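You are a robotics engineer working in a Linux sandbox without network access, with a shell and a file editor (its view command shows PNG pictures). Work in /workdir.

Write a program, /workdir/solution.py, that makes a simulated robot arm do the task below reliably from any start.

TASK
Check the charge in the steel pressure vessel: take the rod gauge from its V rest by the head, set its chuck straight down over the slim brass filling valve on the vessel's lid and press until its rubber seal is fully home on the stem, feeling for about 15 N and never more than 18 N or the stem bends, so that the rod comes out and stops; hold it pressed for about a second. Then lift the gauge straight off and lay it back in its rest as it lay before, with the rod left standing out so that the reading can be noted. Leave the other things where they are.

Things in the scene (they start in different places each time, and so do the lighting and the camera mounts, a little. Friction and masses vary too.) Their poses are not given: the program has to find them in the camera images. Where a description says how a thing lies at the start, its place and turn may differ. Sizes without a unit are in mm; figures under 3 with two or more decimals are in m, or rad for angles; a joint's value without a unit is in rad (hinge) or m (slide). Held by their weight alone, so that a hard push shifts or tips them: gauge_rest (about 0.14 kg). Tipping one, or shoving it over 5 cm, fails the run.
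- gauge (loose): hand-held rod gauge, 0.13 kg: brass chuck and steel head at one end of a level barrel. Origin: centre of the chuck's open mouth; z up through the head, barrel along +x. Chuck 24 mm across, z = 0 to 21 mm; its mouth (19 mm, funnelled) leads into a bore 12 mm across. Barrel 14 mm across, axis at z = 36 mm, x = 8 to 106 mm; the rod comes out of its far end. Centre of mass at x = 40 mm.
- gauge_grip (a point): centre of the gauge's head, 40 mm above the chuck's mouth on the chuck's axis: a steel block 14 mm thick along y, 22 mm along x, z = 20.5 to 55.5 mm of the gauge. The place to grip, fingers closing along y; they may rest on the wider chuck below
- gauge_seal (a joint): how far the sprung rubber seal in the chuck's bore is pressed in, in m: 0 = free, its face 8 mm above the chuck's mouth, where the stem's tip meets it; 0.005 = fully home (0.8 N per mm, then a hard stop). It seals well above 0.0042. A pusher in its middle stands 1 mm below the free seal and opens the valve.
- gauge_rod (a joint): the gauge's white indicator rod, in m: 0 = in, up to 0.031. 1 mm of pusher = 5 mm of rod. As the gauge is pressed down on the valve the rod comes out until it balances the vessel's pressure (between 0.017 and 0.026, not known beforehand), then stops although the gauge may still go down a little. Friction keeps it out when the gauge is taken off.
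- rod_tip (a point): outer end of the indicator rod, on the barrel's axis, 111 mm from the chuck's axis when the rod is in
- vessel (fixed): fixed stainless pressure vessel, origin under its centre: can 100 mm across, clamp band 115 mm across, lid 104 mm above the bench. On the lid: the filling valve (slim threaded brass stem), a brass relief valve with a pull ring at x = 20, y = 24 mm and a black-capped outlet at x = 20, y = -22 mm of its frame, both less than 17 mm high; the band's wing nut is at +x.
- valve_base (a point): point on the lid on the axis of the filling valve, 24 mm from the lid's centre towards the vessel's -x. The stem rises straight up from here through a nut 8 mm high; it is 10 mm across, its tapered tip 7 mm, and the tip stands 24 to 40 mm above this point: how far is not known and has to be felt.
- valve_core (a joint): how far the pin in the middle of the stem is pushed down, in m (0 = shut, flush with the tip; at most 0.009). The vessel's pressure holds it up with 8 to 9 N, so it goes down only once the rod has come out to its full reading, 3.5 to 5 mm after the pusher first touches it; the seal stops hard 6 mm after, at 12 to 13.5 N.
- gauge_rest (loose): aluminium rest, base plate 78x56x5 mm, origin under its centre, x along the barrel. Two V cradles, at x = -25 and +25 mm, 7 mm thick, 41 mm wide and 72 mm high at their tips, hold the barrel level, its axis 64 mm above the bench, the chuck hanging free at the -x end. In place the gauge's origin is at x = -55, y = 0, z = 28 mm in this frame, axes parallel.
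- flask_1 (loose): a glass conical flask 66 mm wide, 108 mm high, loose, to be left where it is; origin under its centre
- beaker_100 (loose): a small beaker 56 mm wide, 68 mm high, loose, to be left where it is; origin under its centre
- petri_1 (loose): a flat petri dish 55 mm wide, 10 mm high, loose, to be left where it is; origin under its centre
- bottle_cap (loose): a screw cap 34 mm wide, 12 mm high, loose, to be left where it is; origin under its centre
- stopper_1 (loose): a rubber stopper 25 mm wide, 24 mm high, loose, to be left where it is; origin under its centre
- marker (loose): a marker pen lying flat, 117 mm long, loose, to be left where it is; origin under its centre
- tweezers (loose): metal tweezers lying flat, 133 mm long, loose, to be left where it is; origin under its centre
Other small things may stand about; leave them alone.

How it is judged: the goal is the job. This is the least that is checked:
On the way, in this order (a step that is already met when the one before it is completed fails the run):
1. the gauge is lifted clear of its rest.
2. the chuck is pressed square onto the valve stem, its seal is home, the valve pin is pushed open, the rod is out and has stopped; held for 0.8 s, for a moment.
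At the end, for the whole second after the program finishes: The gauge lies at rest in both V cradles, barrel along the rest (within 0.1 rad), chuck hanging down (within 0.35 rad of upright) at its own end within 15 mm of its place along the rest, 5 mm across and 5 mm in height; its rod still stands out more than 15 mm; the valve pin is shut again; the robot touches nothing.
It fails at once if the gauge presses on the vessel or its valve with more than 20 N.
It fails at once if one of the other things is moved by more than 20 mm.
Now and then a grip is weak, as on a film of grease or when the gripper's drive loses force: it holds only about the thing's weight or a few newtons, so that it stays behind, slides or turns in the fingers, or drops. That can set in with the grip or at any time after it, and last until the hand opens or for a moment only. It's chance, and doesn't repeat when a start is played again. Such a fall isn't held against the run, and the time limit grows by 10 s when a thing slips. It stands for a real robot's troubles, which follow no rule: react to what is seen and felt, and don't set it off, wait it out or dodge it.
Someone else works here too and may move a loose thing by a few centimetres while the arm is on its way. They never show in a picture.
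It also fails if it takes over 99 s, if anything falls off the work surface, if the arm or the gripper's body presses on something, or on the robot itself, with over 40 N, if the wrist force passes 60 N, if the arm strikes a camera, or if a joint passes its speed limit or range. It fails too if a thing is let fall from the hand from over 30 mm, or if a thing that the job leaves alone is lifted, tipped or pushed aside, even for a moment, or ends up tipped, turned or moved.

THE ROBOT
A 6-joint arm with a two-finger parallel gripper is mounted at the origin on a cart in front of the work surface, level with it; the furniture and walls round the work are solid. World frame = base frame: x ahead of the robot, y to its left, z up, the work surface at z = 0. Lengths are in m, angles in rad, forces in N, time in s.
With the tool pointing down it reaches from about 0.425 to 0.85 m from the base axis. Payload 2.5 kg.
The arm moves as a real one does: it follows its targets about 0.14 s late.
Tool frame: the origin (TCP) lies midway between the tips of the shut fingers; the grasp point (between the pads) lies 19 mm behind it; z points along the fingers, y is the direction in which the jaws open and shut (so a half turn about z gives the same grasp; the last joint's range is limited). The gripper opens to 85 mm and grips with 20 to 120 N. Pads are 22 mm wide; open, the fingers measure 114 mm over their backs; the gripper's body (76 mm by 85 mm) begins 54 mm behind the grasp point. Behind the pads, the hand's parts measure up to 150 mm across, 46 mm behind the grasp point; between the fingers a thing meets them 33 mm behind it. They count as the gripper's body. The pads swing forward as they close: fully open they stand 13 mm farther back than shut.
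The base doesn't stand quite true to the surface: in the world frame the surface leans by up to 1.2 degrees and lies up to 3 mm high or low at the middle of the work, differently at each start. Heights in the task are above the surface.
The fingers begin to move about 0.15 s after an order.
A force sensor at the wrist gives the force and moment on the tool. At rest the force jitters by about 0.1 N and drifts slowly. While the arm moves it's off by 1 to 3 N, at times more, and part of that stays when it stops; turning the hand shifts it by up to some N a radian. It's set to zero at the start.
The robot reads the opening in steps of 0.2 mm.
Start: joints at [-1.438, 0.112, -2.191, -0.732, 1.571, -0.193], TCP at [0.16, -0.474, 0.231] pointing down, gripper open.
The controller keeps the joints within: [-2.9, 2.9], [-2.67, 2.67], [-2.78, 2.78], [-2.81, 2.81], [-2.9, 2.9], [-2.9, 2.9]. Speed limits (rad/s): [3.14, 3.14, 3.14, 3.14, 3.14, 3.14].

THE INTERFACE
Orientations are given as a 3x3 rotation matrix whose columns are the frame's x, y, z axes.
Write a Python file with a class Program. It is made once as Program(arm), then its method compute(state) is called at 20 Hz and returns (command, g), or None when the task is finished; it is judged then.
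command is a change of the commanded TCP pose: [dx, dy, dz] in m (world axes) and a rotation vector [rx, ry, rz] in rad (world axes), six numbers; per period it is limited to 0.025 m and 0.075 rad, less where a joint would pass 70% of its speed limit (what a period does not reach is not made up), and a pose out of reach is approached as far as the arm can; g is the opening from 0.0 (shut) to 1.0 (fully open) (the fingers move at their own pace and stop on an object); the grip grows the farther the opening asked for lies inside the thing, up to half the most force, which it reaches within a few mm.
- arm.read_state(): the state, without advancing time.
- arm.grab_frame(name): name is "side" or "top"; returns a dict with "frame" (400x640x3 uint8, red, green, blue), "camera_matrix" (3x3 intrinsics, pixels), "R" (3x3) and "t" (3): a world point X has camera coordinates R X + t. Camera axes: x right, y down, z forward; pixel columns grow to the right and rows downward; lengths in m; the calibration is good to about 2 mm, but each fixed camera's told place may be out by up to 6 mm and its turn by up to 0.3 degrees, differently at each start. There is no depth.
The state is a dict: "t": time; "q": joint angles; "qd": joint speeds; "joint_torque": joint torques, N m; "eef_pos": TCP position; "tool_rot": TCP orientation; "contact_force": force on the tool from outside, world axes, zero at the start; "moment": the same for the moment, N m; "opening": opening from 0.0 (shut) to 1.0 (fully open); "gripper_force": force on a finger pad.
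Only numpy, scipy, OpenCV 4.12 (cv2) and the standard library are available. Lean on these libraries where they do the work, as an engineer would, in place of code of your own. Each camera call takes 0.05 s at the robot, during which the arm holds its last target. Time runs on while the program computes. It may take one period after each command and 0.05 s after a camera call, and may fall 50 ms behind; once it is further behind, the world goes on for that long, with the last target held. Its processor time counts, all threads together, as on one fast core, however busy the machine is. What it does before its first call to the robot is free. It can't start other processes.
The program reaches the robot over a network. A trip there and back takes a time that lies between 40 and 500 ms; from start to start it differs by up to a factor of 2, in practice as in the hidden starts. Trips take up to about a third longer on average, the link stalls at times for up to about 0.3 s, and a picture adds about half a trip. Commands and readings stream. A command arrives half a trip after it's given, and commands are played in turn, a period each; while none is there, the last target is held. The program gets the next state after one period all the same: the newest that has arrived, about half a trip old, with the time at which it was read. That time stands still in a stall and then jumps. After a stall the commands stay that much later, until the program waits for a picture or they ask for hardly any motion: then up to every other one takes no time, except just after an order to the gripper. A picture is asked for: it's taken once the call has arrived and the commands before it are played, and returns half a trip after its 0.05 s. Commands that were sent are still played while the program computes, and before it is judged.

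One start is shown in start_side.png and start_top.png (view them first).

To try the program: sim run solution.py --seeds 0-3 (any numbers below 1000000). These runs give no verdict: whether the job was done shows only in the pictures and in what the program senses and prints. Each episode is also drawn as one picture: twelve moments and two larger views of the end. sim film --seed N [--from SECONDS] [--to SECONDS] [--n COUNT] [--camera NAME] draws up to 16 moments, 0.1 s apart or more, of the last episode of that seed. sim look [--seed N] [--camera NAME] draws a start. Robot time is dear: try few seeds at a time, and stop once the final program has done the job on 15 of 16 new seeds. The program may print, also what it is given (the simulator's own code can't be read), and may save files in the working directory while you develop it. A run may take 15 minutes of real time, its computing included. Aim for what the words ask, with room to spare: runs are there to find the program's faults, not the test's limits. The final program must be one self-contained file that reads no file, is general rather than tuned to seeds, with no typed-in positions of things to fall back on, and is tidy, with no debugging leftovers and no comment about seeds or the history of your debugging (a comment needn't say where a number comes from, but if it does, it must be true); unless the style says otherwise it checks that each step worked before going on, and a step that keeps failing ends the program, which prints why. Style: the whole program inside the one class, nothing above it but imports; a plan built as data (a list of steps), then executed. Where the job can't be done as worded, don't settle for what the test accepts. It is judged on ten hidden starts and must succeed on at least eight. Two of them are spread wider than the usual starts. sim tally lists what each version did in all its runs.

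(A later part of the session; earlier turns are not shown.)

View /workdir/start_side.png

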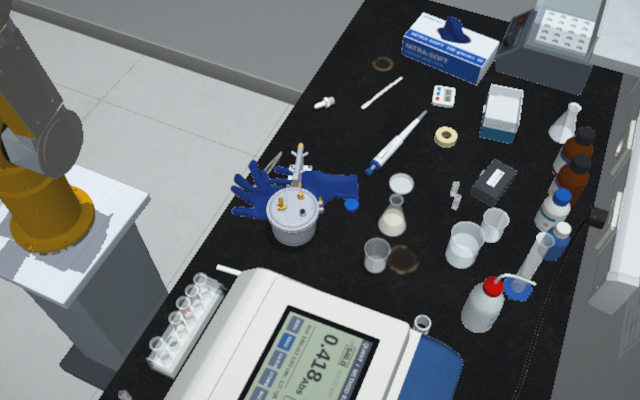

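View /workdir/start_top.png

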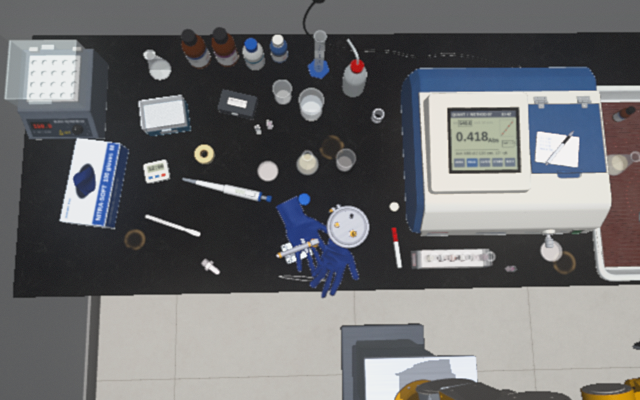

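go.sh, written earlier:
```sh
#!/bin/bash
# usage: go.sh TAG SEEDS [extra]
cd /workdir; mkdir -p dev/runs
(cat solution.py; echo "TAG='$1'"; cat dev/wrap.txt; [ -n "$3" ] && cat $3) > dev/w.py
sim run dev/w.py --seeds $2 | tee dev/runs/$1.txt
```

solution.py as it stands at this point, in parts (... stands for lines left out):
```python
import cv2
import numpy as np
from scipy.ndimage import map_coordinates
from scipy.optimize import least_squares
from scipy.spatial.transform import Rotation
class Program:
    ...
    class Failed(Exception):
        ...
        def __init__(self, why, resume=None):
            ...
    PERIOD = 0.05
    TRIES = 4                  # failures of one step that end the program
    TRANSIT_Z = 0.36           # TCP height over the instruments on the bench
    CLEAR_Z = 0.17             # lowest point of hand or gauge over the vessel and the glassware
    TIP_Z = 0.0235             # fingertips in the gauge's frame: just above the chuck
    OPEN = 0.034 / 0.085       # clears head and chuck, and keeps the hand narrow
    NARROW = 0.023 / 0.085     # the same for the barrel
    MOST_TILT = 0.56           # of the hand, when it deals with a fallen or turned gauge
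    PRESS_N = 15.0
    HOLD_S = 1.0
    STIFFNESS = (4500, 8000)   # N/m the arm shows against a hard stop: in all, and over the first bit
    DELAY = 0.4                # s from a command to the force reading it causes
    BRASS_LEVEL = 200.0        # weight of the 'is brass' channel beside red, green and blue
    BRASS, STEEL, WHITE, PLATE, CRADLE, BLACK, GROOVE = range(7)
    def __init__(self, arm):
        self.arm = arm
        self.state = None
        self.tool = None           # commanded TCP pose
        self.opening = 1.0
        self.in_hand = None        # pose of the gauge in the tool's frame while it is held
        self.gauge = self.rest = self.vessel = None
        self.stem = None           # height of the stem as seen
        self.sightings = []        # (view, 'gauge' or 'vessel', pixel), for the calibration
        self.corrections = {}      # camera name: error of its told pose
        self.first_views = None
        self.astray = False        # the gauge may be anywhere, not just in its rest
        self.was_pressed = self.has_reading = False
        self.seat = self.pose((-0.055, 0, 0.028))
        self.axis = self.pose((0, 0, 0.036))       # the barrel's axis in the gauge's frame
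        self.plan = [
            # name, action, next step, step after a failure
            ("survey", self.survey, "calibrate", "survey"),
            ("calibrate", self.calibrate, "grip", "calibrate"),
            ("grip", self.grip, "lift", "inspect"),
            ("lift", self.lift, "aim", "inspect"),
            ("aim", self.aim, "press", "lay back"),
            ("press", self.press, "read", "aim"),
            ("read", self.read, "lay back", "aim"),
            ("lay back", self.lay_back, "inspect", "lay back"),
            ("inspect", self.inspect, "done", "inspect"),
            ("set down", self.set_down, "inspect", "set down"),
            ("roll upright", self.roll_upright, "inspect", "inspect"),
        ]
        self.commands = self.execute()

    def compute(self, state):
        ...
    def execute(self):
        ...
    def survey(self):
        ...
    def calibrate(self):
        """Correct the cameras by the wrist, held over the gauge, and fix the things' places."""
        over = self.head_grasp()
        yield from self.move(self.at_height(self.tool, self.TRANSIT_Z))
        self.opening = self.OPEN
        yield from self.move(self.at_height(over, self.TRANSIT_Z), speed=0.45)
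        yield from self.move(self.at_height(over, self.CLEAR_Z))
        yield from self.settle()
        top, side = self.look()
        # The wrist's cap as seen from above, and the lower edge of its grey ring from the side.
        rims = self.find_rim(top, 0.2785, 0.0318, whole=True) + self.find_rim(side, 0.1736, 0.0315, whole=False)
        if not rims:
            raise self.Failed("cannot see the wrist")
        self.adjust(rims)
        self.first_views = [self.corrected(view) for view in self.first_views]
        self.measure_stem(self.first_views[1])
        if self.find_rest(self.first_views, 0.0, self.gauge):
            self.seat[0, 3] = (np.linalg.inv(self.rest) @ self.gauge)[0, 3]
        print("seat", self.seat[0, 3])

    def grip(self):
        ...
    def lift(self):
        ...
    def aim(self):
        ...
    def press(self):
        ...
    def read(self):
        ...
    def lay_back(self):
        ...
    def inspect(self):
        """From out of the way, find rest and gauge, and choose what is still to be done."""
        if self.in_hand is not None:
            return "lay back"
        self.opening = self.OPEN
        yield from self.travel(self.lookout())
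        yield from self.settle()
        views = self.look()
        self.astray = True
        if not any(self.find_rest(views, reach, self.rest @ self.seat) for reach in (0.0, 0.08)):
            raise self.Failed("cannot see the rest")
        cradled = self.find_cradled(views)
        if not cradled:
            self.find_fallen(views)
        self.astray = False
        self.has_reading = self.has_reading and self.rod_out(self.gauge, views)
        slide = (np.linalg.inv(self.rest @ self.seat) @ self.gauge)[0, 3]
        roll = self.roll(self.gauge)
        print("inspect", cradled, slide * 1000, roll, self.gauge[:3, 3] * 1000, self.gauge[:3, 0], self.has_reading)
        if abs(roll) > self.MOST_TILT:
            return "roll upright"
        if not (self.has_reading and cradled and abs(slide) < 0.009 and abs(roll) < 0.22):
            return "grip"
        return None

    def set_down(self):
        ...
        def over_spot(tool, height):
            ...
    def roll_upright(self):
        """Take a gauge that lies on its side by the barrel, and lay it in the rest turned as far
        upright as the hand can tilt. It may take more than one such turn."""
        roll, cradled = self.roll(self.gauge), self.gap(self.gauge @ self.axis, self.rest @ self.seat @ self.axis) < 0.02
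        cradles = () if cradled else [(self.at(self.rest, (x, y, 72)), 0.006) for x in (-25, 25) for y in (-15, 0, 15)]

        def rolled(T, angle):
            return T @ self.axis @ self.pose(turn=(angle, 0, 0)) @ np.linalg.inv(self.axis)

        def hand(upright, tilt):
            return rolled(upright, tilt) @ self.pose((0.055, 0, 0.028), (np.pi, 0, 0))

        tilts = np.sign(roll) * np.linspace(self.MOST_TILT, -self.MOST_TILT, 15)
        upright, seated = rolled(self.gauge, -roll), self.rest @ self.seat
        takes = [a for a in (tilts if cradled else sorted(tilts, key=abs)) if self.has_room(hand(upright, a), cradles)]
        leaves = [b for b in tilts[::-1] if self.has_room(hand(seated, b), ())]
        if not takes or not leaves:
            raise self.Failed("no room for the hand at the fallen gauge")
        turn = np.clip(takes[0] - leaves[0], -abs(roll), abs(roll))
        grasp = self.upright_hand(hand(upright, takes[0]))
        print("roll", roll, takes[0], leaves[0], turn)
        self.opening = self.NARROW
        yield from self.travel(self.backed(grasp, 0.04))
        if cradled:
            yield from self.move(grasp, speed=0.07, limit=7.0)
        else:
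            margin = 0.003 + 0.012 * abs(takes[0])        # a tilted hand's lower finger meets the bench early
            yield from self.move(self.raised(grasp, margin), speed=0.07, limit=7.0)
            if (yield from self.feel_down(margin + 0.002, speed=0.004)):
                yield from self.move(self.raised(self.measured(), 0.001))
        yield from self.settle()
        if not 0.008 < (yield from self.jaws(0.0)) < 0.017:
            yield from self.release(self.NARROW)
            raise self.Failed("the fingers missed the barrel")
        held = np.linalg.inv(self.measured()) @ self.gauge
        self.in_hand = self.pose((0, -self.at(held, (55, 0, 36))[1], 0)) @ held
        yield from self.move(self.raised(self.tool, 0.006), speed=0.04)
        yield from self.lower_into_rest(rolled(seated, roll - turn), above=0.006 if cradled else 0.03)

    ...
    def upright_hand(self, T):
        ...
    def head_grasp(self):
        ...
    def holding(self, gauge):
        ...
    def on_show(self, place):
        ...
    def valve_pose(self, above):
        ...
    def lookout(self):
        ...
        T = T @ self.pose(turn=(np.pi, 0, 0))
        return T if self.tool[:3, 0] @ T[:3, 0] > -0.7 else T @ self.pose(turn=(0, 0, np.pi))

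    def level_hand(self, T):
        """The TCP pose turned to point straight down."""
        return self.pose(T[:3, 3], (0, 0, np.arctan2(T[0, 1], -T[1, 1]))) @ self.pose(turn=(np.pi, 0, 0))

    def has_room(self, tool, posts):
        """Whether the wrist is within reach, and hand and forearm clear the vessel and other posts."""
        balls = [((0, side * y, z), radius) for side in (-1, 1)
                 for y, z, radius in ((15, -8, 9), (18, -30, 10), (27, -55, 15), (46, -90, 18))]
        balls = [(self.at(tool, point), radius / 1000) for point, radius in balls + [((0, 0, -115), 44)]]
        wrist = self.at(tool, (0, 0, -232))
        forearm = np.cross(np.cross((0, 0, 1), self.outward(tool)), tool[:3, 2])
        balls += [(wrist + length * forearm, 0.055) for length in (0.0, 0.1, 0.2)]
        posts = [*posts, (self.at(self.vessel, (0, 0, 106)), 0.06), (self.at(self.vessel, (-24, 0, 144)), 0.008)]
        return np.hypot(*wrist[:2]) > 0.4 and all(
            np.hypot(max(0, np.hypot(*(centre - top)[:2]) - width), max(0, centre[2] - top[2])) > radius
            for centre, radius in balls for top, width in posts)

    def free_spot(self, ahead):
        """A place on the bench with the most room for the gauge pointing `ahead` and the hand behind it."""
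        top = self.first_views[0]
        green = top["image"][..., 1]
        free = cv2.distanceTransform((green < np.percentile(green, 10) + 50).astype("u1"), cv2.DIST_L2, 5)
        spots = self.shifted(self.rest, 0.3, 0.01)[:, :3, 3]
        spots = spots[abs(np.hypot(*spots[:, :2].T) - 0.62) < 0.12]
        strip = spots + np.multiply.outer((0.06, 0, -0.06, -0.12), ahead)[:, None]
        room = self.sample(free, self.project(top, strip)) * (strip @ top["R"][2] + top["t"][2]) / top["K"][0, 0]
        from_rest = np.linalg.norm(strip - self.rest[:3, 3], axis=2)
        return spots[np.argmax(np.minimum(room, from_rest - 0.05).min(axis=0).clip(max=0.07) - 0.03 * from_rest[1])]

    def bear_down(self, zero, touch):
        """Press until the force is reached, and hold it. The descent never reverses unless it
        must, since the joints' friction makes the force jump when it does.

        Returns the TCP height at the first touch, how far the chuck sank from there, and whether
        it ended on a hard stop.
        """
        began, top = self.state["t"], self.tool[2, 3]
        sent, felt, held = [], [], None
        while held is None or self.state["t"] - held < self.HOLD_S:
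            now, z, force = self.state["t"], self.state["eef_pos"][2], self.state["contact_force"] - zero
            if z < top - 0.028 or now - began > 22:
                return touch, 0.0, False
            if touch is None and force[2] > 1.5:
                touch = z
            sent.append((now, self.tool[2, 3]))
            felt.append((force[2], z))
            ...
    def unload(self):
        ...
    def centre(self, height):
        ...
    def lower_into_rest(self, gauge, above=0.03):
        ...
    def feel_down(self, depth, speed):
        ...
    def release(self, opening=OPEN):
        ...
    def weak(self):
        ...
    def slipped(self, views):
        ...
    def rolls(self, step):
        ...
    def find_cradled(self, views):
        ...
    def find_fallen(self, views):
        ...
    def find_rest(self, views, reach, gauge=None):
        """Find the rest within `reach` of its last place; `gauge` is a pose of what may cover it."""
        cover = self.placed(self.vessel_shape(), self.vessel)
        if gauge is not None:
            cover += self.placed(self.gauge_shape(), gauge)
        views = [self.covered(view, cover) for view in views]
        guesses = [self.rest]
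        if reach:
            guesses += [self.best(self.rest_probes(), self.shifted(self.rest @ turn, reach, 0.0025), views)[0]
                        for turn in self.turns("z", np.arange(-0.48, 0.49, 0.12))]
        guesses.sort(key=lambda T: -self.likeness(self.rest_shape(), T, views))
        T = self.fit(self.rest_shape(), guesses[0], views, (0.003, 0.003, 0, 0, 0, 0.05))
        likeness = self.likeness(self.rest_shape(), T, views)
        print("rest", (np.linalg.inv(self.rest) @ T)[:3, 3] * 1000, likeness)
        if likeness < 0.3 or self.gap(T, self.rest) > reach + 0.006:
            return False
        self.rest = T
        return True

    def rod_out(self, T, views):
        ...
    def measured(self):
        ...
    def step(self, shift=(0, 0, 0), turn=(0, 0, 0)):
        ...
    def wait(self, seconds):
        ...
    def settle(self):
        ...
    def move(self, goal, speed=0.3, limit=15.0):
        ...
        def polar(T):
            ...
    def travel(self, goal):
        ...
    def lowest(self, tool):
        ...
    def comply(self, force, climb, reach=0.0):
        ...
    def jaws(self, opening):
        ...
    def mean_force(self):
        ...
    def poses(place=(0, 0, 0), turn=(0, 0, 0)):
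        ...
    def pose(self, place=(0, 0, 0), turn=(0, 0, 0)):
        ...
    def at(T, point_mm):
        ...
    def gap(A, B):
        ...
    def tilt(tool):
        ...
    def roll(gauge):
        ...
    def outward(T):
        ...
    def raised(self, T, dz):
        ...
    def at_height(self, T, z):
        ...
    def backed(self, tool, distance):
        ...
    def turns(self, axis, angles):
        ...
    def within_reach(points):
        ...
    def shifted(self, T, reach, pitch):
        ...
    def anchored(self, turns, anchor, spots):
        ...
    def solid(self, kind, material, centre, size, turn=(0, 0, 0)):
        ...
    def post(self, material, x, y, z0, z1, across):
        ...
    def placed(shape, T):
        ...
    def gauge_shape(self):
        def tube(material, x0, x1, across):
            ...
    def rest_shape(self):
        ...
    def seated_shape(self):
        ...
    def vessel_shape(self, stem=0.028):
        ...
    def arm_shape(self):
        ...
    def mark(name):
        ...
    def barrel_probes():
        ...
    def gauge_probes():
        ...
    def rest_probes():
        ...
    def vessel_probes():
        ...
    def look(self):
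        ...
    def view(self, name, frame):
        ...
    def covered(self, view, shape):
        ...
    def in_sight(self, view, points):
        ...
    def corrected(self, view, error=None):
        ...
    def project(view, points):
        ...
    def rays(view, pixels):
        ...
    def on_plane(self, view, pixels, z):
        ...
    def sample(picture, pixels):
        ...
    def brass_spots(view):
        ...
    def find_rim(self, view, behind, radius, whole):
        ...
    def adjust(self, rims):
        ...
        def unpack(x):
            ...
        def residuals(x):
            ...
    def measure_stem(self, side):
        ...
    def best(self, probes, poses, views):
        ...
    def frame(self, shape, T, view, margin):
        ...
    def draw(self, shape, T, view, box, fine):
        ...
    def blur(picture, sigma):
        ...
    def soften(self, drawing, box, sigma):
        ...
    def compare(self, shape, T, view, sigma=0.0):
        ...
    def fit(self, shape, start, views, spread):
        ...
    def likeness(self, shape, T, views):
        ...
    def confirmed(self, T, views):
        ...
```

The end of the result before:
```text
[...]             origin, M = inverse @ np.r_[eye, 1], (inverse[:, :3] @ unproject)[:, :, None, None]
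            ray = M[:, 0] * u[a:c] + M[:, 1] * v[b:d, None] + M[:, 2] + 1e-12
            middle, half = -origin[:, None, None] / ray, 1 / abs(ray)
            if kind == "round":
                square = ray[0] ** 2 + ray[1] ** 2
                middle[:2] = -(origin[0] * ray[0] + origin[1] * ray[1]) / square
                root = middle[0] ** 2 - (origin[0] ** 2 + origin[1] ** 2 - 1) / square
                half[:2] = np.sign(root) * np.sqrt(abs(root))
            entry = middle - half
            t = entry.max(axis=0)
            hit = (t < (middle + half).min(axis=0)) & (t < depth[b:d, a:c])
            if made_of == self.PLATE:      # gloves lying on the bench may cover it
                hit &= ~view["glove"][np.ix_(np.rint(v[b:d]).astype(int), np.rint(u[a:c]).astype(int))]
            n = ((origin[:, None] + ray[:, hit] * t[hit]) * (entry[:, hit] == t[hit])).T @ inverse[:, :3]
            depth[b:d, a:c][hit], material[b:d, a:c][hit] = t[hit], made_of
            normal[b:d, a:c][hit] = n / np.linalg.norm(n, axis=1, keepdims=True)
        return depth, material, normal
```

```bash
cd /workdir && sed -n 1001,1090p solution.py; cat dev/ed.py; cat dev/go.sh; cat dev/wrap.txt; cat dev/off.py; ls dev dev/runs dev/looks; sim tally
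```

View /workdir/start_top.png

```text
    @staticmethod
    def blur(picture, sigma):
        return cv2.GaussianBlur(picture, (0, 0), sigma, borderType=cv2.BORDER_REPLICATE) if sigma else picture

    def soften(self, drawing, box, sigma):
        """Bring a drawing to the camera's pixel size and sharpness, and blur it by sigma more."""
        small = cv2.resize(drawing, (box[2] - box[0], box[3] - box[1]), interpolation=cv2.INTER_AREA)
        return self.blur(small, np.hypot(sigma, 0.6))

    def compare(self, shape, T, view, sigma=0.0):
        """Paint a shape over the background around it, in the colours that match the picture best."""
        box = self.frame(shape, T, view, 4 + 2 * sigma)
        window = np.s_[box[1]:box[3], box[0]:box[2]]
        depth, material, normal = self.draw(shape, T, view, box, 3)
        shading = np.dstack([np.ones_like(depth), np.maximum(normal[..., 2], 0), 0.3 * normal[..., :2]])
        materials = sorted({m for _, m, _ in shape})
        layers = np.dstack([self.soften(shading * (material == m)[..., None], box, sigma) for m in materials])
        cover = layers[..., ::4].sum(axis=2)
        depth = self.soften(np.where(material >= 0, depth, 0), box, sigma)
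        depth = self.blur(depth, 1.5) / (self.blur(cover, 1.5) + 1e-9)
        clear = self.blur((view["hidden"][window] < depth).astype("f4"), 0.6 + sigma) < 0.1
        image = self.blur(view["image"][window], sigma)
        around = ((cover < 0.02) & clear).astype("f4")
        known = np.dstack([image * around[..., None], around])
        known = self.blur(known, 1.2 + sigma) + 1e-3 * self.blur(known, 3.6 + sigma)
        background = known[..., :4] / (known[..., 4:] + 1e-12)
        used = (cover >= 0.02) & clear
        A, wanted = layers[used], (image - background * (1 - cover[..., None]))[used]
        weight, ridge = np.ones(len(A)), np.diag(np.tile((1e-3, 0.05, 0.05, 0.05), len(materials)))
        for _ in range(2):
            colours = np.linalg.solve(A.T * weight @ A + ridge, A.T * weight @ wanted)
            colours[:, 3] = 0
            colours[::4, 3] = self.BRASS_LEVEL * np.equal(materials, self.BRASS)
            error = wanted - A @ colours
            weight = 1 / (1 + np.mean(error[:, :3] ** 2, axis=1) / 30 ** 2)
        slopes = [(painted - background * covered[..., None])[used] for painted, covered
                  in zip(np.gradient(layers @ colours, axis=(1, 0)), np.gradient(cover, axis=(1, 0)))]
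        pixels = np.argwhere(used)[:, ::-1] + box[:2]
        return dict(error=error, weight=weight, slopes=slopes, pixels=pixels, depth=depth[used],
                    cover=dict(zip(materials, A[:, ::4].T)), plain=(image - background)[used])

    def fit(self, shape, start, views, spread):
        """Gauss-Newton on the pose, coarse to fine; `spread` is how far each axis may be off."""
        shape, start = self.placed(shape, np.linalg.inv(self.axis)), start @ self.axis
        T, prior = start, np.diag(np.maximum(spread, 1e-6) ** -2.0)
        for sigma in (1.2, 1.2, 0.6, 0.6, 0, 0, 0, 0):
            offset = np.linalg.inv(start) @ T
            H, g = prior.copy(), -prior @ np.r_[offset[:3, 3], Rotation.from_matrix(offset[:3, :3]).as_rotvec()]
            for view in views:
                match = self.compare(shape, T, view, sigma)
                eye, rays = self.rays(view, match["pixels"])
                points = (eye + rays * match["depth"][:, None] - T[:3, 3]) @ T[:3, :3]
                flow = ((view["K"] @ view["R"])[:2] - match["pixels"][..., None] * view["R"][2]) @ T[:3, :3]
                G = np.stack(match["slopes"], axis=2) @ flow / match["depth"][:, None, None]
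                J = -np.concatenate([G, np.cross(points[:, None], G)], axis=2).reshape(-1, 6)
                weight = np.c_[np.tile(match["weight"], (3, 1)).T, np.full(len(G), 0.4 * sigma)].ravel() / 60 ** 2
                H += J.T * weight @ J
                g += J.T * weight @ match["error"].ravel()
            change = np.linalg.solve(H, g)
            T = T @ self.pose(change[:3], change[3:])
            if sigma == 0 and np.linalg.norm(change[:3]) < 1e-4:
                break
        return T @ np.linalg.inv(self.axis)

    def likeness(self, shape, T, views):
        """The share of the contrast with the background, where a shape would show, that it explains."""
        matches = [self.compare(shape, T, view) for view in views]
        error, plain = (np.log1p(np.mean(np.vstack([m[key][:, :3] for m in matches]) ** 2, axis=1) / 30 ** 2)
                        for key in ("error", "plain"))
        return (plain.sum() - error.sum()) / (plain.sum() + 0.3 * len(plain) + 20)

    def confirmed(self, T, views):
        """Whether the gauge's brass parts that are in sight do show at this pose."""
        shape, shown = self.gauge_shape(), []
        for view in views:
            for index in range(3):
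                marked = [(kind, self.BRASS if i == index else self.STEEL, P) for i, (kind, _, P) in enumerate(shape)]
                match = self.compare(marked, T, view)
                weight = match["cover"][self.BRASS] ** 2
                if weight.sum() > 3:
                    shown.append(weight @ view["brass"][tuple(match["pixels"].T[::-1])] / weight.sum())
        print("shown", np.round(shown, 2))
        return bool(shown) and np.mean(np.greater(shown, 0.45)) >= 0.5
s=open('/workdir/solution.py').read()
def between(a,b,new):
    global s
    i=s.index(a); j=s.index(b,i); s=s[:i]+new+s[j:]
def rep(a,b):
    global s
    assert s.count(a)==1,(a,s.count(a)); s=s.replace(a,b)
def save(): open('/workdir/solution.py','w').write(s)
#!/bin/bash
# usage: go.sh TAG SEEDS [extra]
cd /workdir; mkdir -p dev/runs
(cat solution.py; echo "TAG='$1'"; cat dev/wrap.txt; [ -n "$3" ] && cat $3) > dev/w.py
sim run dev/w.py --seeds $2 | tee dev/runs/$1.txt


import pickle, zlib, time
np.set_printoptions(precision=2, suppress=True, linewidth=200)
_Base = Program
class Program(_Base):
    def __init__(self, arm):
        self.log=[]; self.pics=[]; self.cur=''; self.key=None
        super().__init__(arm)
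        def named(n,a):
            def f():
                self.cur=n; print(f"[{self.state['t']:.1f}] {n}")
                return (yield from a())
            return f
        self.plan=[(n,named(n,a),*r) for n,a,*r in self.plan]
    def view(self,name,frame):
        if self.key is None:
            self.key='/workdir/dev/runs/%s_%08x.pkl'%(TAG,zlib.crc32(np.array(frame['t']).tobytes())); print(self.key)
            self.fh=open(self.key,'wb')
        pickle.dump(('pic',self.cur,name,frame,self.state,{k:getattr(self,k,None) for k in ('gauge','rest','vessel','in_hand','corrections','stem')}),self.fh)
        return super().view(name,frame)
    def compute(self,state):
        r=super().compute(state)
        if self.key: pickle.dump(('st',self.cur,state,self.tool,self.opening),self.fh); self.fh.flush()
        return r
import sys,pickle,time,numpy as np,cv2,glob
sys.path.insert(0,'/workdir')
from solution import Program, Rotation
np.set_printoptions(precision=2,suppress=True,linewidth=200)
class Arm:
    def __init__(s,f): s.f=f
    def grab_frame(s,n): return s.f[n]
def load(fn):
    L=[]
    with open(fn,'rb') as f:
        while 1:
            try: L.append(pickle.load(f))
            except Exception: return L
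def overlay(p,view,items,box=None,k=6):
    if box is None: box=p.frame(*items[0],view,8)
    im=cv2.resize(view['image'][box[1]:box[3],box[0]:box[2],2::-1].astype('u1'),None,fx=k,fy=k,interpolation=cv2.INTER_CUBIC)
    im=(255*(im/255.)**.75).astype('u1')
    for shape,T in items:
        m=p.draw(shape,T,view,box,k)[1]
        e=(m!=np.roll(m,1,0))|(m!=np.roll(m,1,1)); im[e]=(0,0,255)
    m=np.isfinite(cv2.resize(view['hidden'][box[1]:box[3],box[0]:box[2]],None,fx=k,fy=k,interpolation=cv2.INTER_NEAREST))
    im[(m!=np.roll(m,1,0))|(m!=np.roll(m,1,1))]=(0,255,0)
    return im
def sheet(T,per,fn='/tmp/z.png'):
    h=max(t.shape[0] for t in T); w=max(t.shape[1] for t in T)
    T=[np.pad(t,((0,h-t.shape[0]),(0,w-t.shape[1]),(0,0))) for t in T]
    while len(T)%per: T.append(T[0]*0)
    cv2.imwrite(fn,np.vstack([np.hstack(T[i:i+per]) for i in range(0,len(T),per)]))
dev:
cap.py
data
ed.py
ex1.py
ex2.py
go.sh
inj_drop.txt
inj_hang.txt
inj_move.txt
inj_weak.txt
looks
off.py
pl.py
pp.py
pq.py
pv.py
runs
t1.py
t10.py
t2.py
t3.py
t4.py
t5.py
t6.py
t7.py
t8.py
t9.py
t9b.py
vis.py
w.py
wrap.txt

dev/looks:
side_10.png
side_11.png
side_12.png
side_13.png
side_14.png
side_15.png
side_16.png
side_17.png
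side_18.png
side_19.png
side_4.png
side_5.png
side_6.png
side_7.png
side_8.png
side_9.png
top_10.png
top_11.png
top_12.png
top_13.png
top_14.png
top_15.png
top_16.png
top_17.png
top_18.png
top_19.png
top_4.png
top_5.png
top_6.png
top_7.png
top_8.png
top_9.png

dev/runs:
a.txt
a_38bc5f1d.pkl
b.txt
b_26156daa.pkl
b_37c91cb5.pkl
b_6998b337.pkl
b_f6bdf01f.pkl
c.txt
c_1b5d1fe0.pkl
c_2a509151.pkl
c_3ef88303.pkl
c_9f41b320.pkl
c_a2355392.pkl
c_fe84ecf6.pkl
d.txt
d_9f41b320.pkl
d_a2355392.pkl
d_fe84ecf6.pkl
e.txt
e_188ac8f3.pkl
e_5bdf65d1.pkl
f.txt
f_188ac8f3.pkl
g.txt
g_188ac8f3.pkl
h.txt
h_953dfce5.pkl
i.txt
i_953dfce5.pkl
j.txt
j_2a509151.pkl
k.txt
k_43c6f6d5.pkl
versions 1-2: 5 runs
version 3, dev/ex2.py: 1 runs, on seeds 1; peak wrist force 1 N, highest fall 0 mm, largest shift of a thing to be left alone 0 mm
version 4, dev/w.py: 1 runs, on seeds 1; peak wrist force 20 N, highest fall 0 mm, largest shift of a thing to be left alone 0 mm
version 5, dev/w.py: 4 runs, on seeds 2-5; peak wrist force 16 N, highest fall 0 mm, largest shift of a thing to be left alone 0 mm
version 6, dev/w.py: 6 runs, on seeds 6-11; peak wrist force 16 N, highest fall 0 mm, largest shift of a thing to be left alone 0 mm
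version 7, dev/w.py: 3 runs, on seeds 6,8,10; peak wrist force 15 N, highest fall 2 mm, largest shift of a thing to be left alone 0 mm
version 8, dev/w.py: 2 runs, on seeds 12,16; peak wrist force 16 N, highest fall 10 mm, largest shift of a thing to be left alone 0 mm
version 9, dev/w.py: 1 runs, on seeds 12; peak wrist force 15 N, highest fall 61 mm, largest shift of a thing to be left alone 0 mm
version 10, dev/w.py: 1 runs, on seeds 12; peak wrist force 15 N, highest fall 80 mm, largest shift of a thing to be left alone 0 mm
version 11, dev/w.py: 1 runs, on seeds 13; peak wrist force 3 N, highest fall 5 mm, largest shift of a thing to be left alone 0 mm
version 12, dev/w.py: 1 runs, on seeds 13; peak wrist force 23 N, highest fall 10 mm, largest shift of a thing to be left alone 78 mm
version 13, dev/w.py: 1 runs, on seeds 11; peak wrist force 14 N, highest fall 1 mm, largest shift of a thing to be left alone 0 mm
version 14, dev/w.py: 1 runs, on seeds 15; peak wrist force 15 N, highest fall 0 mm, largest shift of a thing to be left alone 0 mm
The program as it stands hasn't run.
```

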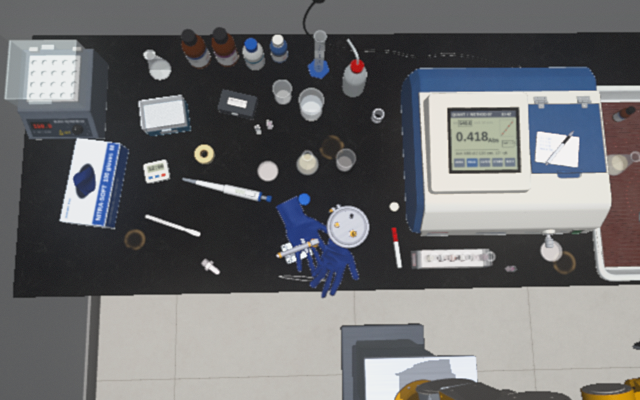

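```bash
cd /workdir/dev && cat > /tmp/e1.py <<'EOF'
from ed import *
rep('''        posts = [*posts, (self.at(self.vessel, (0, 0, 106)), 0.06), (self.at(self.vessel, (-24, 0, 144)), 0.008)]
''','''        posts = [*posts, (self.at(self.vessel, (0, 0, 106)), 0.06), (self.at(self.vessel, (-24, 0, 144)), 0.008)]
''')
rep('''    def free_spot(self, ahead):
        """A place on the bench with the most room for the gauge pointing `ahead` and the hand behind it."""
        top = self.first_views[0]
        green = top["image"][..., 1]
        free = cv2.distanceTransform((green < np.percentile(green, 10) + 50).astype("u1"), cv2.DIST_L2, 5)
''','''    def bare_bench(self):
        """The first picture from above, and where it shows nothing brighter than bench or gloves."""
        top = self.first_views[0]
        green = top["image"][..., 1]
        return top, (green < np.percentile(green, 10) + 50).astype("u1")

    def glassware(self):
        """Posts, as (top, radius), for the wide bright things near the rest that may stand tall."""
        top, bare = self.bare_bench()
        widths = cv2.distanceTransform(1 - bare, cv2.DIST_L2, 5)
        peaks = np.argwhere((widths == cv2.dilate(widths, np.ones((5, 5)))) & (widths > 2))[:, ::-1]
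        centres = self.on_plane(top, peaks, 0.04)
        radii = self.sample(widths, peaks) * (centres @ top["R"][2] + top["t"][2]) / top["K"][0, 0]
        from_rest, from_vessel = (np.hypot(*(centres - T[:3, 3])[:, :2].T) for T in (self.first_rest, self.vessel))
        wanted = (radii > 0.02) & (from_rest > 0.055) & (from_rest < 0.4) & (from_vessel > 0.07)
        return [((x, y, 0.09), radius + 0.004) for (x, y, _), radius in zip(centres[wanted], radii[wanted])]

    def free_spot(self, ahead):
        """A place on the bench with the most room for the gauge pointing `ahead` and the hand behind it."""
        top, bare = self.bare_bench()
        free = cv2.distanceTransform(bare, cv2.DIST_L2, 5)
''')
rep('''        self.first_views = None
''','''        self.first_views = self.first_rest = None
''')
rep('''        print("seat", self.seat[0, 3])
''','''        self.first_rest = self.rest
''')
save()
EOF
python3 /tmp/e1.py 2>&1 || PYTHONPATH=. python3 /tmp/e1.py
cat > t11.py <<'EOF'
from off import *
T=[]
for fn in sorted(glob.glob('runs/[bcehk]_*.pkl'))[:12]:
    L=load(fn); P=[x for x in L if x[0]=='pic']
    late=[x for x in P if x[1]=='grip']
    if not late: continue
    p=Program(Arm({P[0][2]:P[0][3],P[1][2]:P[1][3]})); p.state=P[0][4]
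    for k,v in late[0][5].items(): setattr(p,k,v)
    p.first_views=p.look(); p.first_rest=p.rest
    posts=p.glassware(); top=p.first_views[0]
    im=top['image'][...,2::-1].astype('u1').copy()
    for c,r in posts:
        u=p.project(top,np.array([c[0],c[1],0.04])); v=p.project(top,np.array([c[0]+r,c[1],0.04]))
        cv2.circle(im,tuple(np.rint(u).astype(int)),int(round(np.linalg.norm(u-v))),(0,0,255),1)
    u=p.project(top,p.rest[:3,3]).astype(int)
    T.append(cv2.resize(im[60:320,160:480],None,fx=1.5,fy=1.5)); print(fn,len(posts))
sheet(T,4)
EOF
OMP_NUM_THREADS=1 python3 t11.py
```

View /tmp/z.png

```text
Traceback (most recent call last):
  File "/tmp/e1.py", line 1, in <module>
    from ed import *
ModuleNotFoundError: No module named 'ed'
runs/b_26156daa.pkl 312
runs/b_37c91cb5.pkl 117
runs/b_6998b337.pkl 141
runs/b_f6bdf01f.pkl 148
runs/c_1b5d1fe0.pkl 131
runs/c_2a509151.pkl 73
runs/c_3ef88303.pkl 352
runs/c_9f41b320.pkl 123
runs/c_a2355392.pkl 103
runs/c_fe84ecf6.pkl 142
runs/e_188ac8f3.pkl 266
runs/e_5bdf65d1.pkl 170
```

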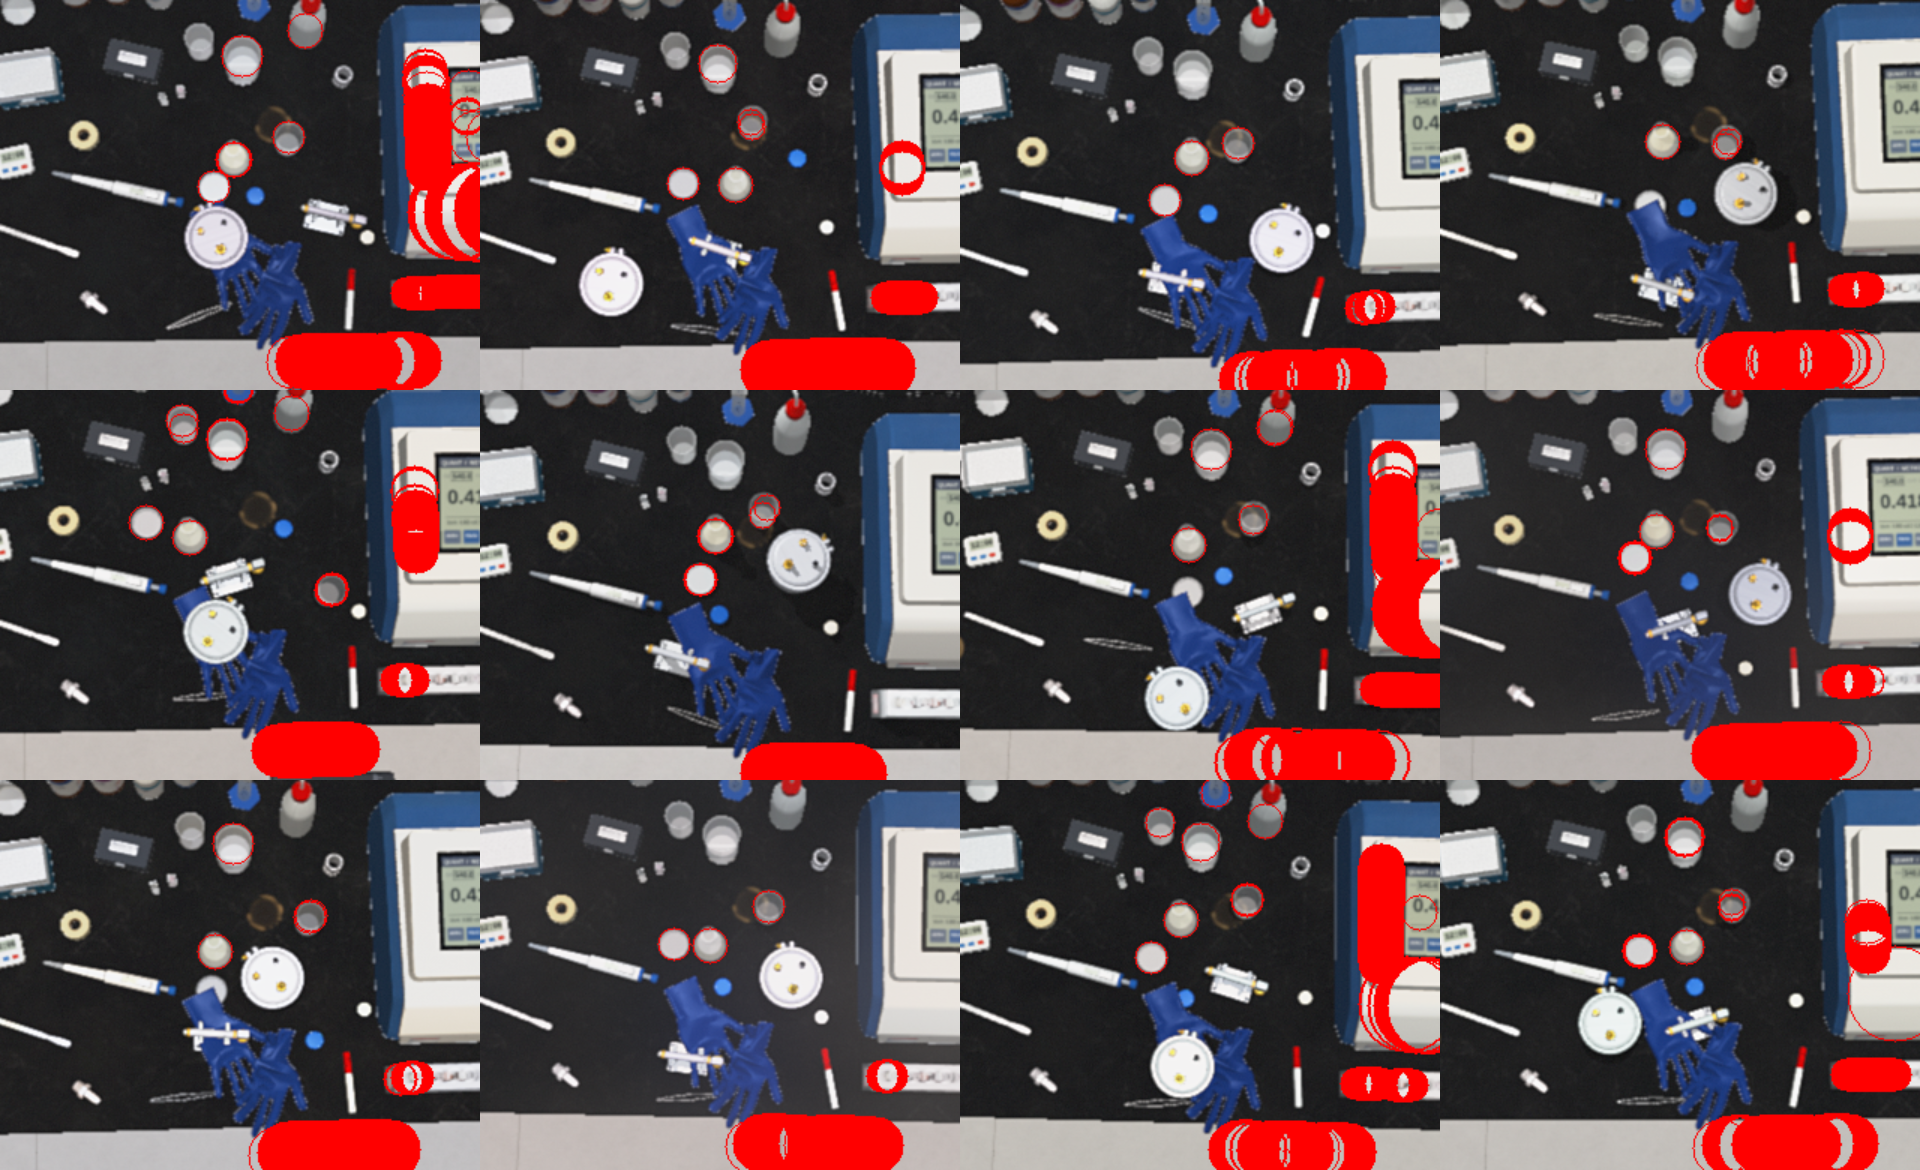

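```bash
cd /workdir/dev && cat > /tmp/e2.py <<'EOF'
from ed import *
between('    def has_room(self','    def free_spot(self','''    def has_room(self, tool, posts):
        """Whether the wrist is within reach, and hand and forearm clear the vessel and other posts.

        A post is (x, y, height, radius).
        """
        hand = [((0, side * y, z), radius) for side in (-1, 1)
                for y, z, radius in ((15, -8, 9), (18, -30, 10), (27, -55, 15), (46, -90, 18))]
        balls = [(self.at(tool, point), radius / 1000) for point, radius in hand + [((0, 0, -115), 44)]]
        wrist = self.at(tool, (0, 0, -232))
        forearm = np.cross(np.cross((0, 0, 1), self.outward(tool)), tool[:3, 2])
        balls += [(wrist + length * forearm, 0.055) for length in (0.0, 0.1, 0.2)]
        x, y, height, width = np.transpose([*posts, (*self.at(self.vessel, (0, 0, 106)), 0.06),
                                            (*self.at(self.vessel, (-24, 0, 144)), 0.008)])
        return np.hypot(*wrist[:2]) > 0.4 and all(
            np.hypot((np.hypot(a - x, b - y) - width).clip(0), (c - height).clip(0)).min() > radius
            for (a, b, c), radius in balls)

    @staticmethod
    def occupied(view):
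        """Where a picture shows something brighter than the bench and the gloves on it."""
        green = view["image"][..., 1]
        return cv2.morphologyEx((green > np.percentile(green, 10) + 45).astype("u1"), cv2.MORPH_CLOSE, np.ones((3, 3)))

    def find_glassware(self):
        """Posts for the wide, tall things that stand around the rest."""
        top, side = self.first_views
        widths = cv2.distanceTransform(self.occupied(top), cv2.DIST_L2, 5)
        peaks = np.argwhere((widths == cv2.dilate(widths, np.ones((5, 5)))) & (widths > 2))[:, ::-1]
        centres = self.on_plane(top, peaks, 0.04)
        radii = self.sample(widths, peaks) * (centres @ top["R"][2] + top["t"][2]) / top["K"][0, 0]
        tall = self.sample(self.occupied(side), self.project(side, centres + (0, 0, 0.015))) > 0
        from_base, from_rest, from_vessel = (np.hypot(*(centres - T[:3, 3])[:, :2].T)
                                             for T in (np.eye(4), self.rest, self.vessel))
        wanted = tall & (radii > 0.02) & (from_base > 0.45) & (from_rest > 0.055) & (from_vessel > 0.07)
        return [(x, y, 0.09, max(radius, 0.033)) for (x, y, _), radius in zip(centres[wanted], radii[wanted])]

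''')
rep('''        top, bare = self.bare_bench()
        free = cv2.distanceTransform(bare, cv2.DIST_L2, 5)
''','''        top = self.first_views[0]
        free = cv2.distanceTransform(1 - self.occupied(top), cv2.DIST_L2, 5)
''')
rep('''        self.first_views = self.first_rest = None
''','''        self.first_views = None
        self.glassware = []
''')
rep('''        self.first_rest = self.rest
''','''        self.glassware = self.find_glassware()
''')
rep('''        roll, cradled = self.roll(self.gauge), self.gap(self.gauge @ self.axis, self.rest @ self.seat @ self.axis) < 0.02
        cradles = () if cradled else [(self.at(self.rest, (x, y, 72)), 0.006) for x in (-25, 25) for y in (-15, 0, 15)]
''','''        roll = self.roll(self.gauge)
        cradled = self.gap(self.gauge @ self.axis, self.rest @ self.seat @ self.axis) < 0.02
        cradles = [(*self.at(self.rest, (x, y, 72)), 0.006) for x in (-25, 25) for y in (-15, 0, 15)]
        posts = self.glassware + ([] if cradled else cradles)
''')
rep('''self.has_room(hand(upright, a), cradles)]''','''self.has_room(hand(upright, a), posts)]''')
rep('''self.has_room(hand(seated, b), ())]''','''self.has_room(hand(seated, b), self.glassware)]''')
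rep('''        if abs(roll) > self.MOST_TILT:
            return "roll upright"
''','''        if abs(roll) > self.MOST_TILT or not (cradled or self.has_room(self.head_grasp(), self.glassware)):
            return "roll upright"
''')
rep('''        tilts = np.sign(roll) * np.linspace''','''        tilts = np.copysign(1, roll) * np.linspace''')
rep('''        if likeness < 0.3 or self.gap''','''        if likeness < (0.35 if reach else 0.43) or self.gap''')
save()
EOF
PYTHONPATH=. python3 /tmp/e2.py
sed -i 's/posts=p.glassware()/posts=p.find_glassware()/; s/for c,r in posts:/for *c,r in posts:/' t11.py
OMP_NUM_THREADS=1 python3 t11.py; grep -h '^.*rest \[' runs/[d-k].txt | awk '{print $NF}' | sort -n | head -20
```

View /tmp/z.png

```text
runs/b_26156daa.pkl 935
runs/b_37c91cb5.pkl 705
runs/b_6998b337.pkl 698
runs/b_f6bdf01f.pkl 694
runs/c_1b5d1fe0.pkl 800
runs/c_2a509151.pkl 793
runs/c_3ef88303.pkl 648
runs/c_9f41b320.pkl 781
runs/c_a2355392.pkl 660
runs/c_fe84ecf6.pkl 720
runs/e_188ac8f3.pkl 648
runs/e_5bdf65d1.pkl 706
0.13479397781014957
0.29670510197741484
0.5420860856729686
0.5818410236842972
0.6045785005280722
0.6155574971647821
0.6171690618050173
0.6186513935069451
0.6231807885485513
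0.6270743434143222
0.6291581777024459
0.6342278325558167
0.6421311122041209
0.6436385828641412
0.658307603743647
0.6685670281643483
0.6748468553447324
0.6789121519241064
0.6796756274137885
0.6816910886994489
```

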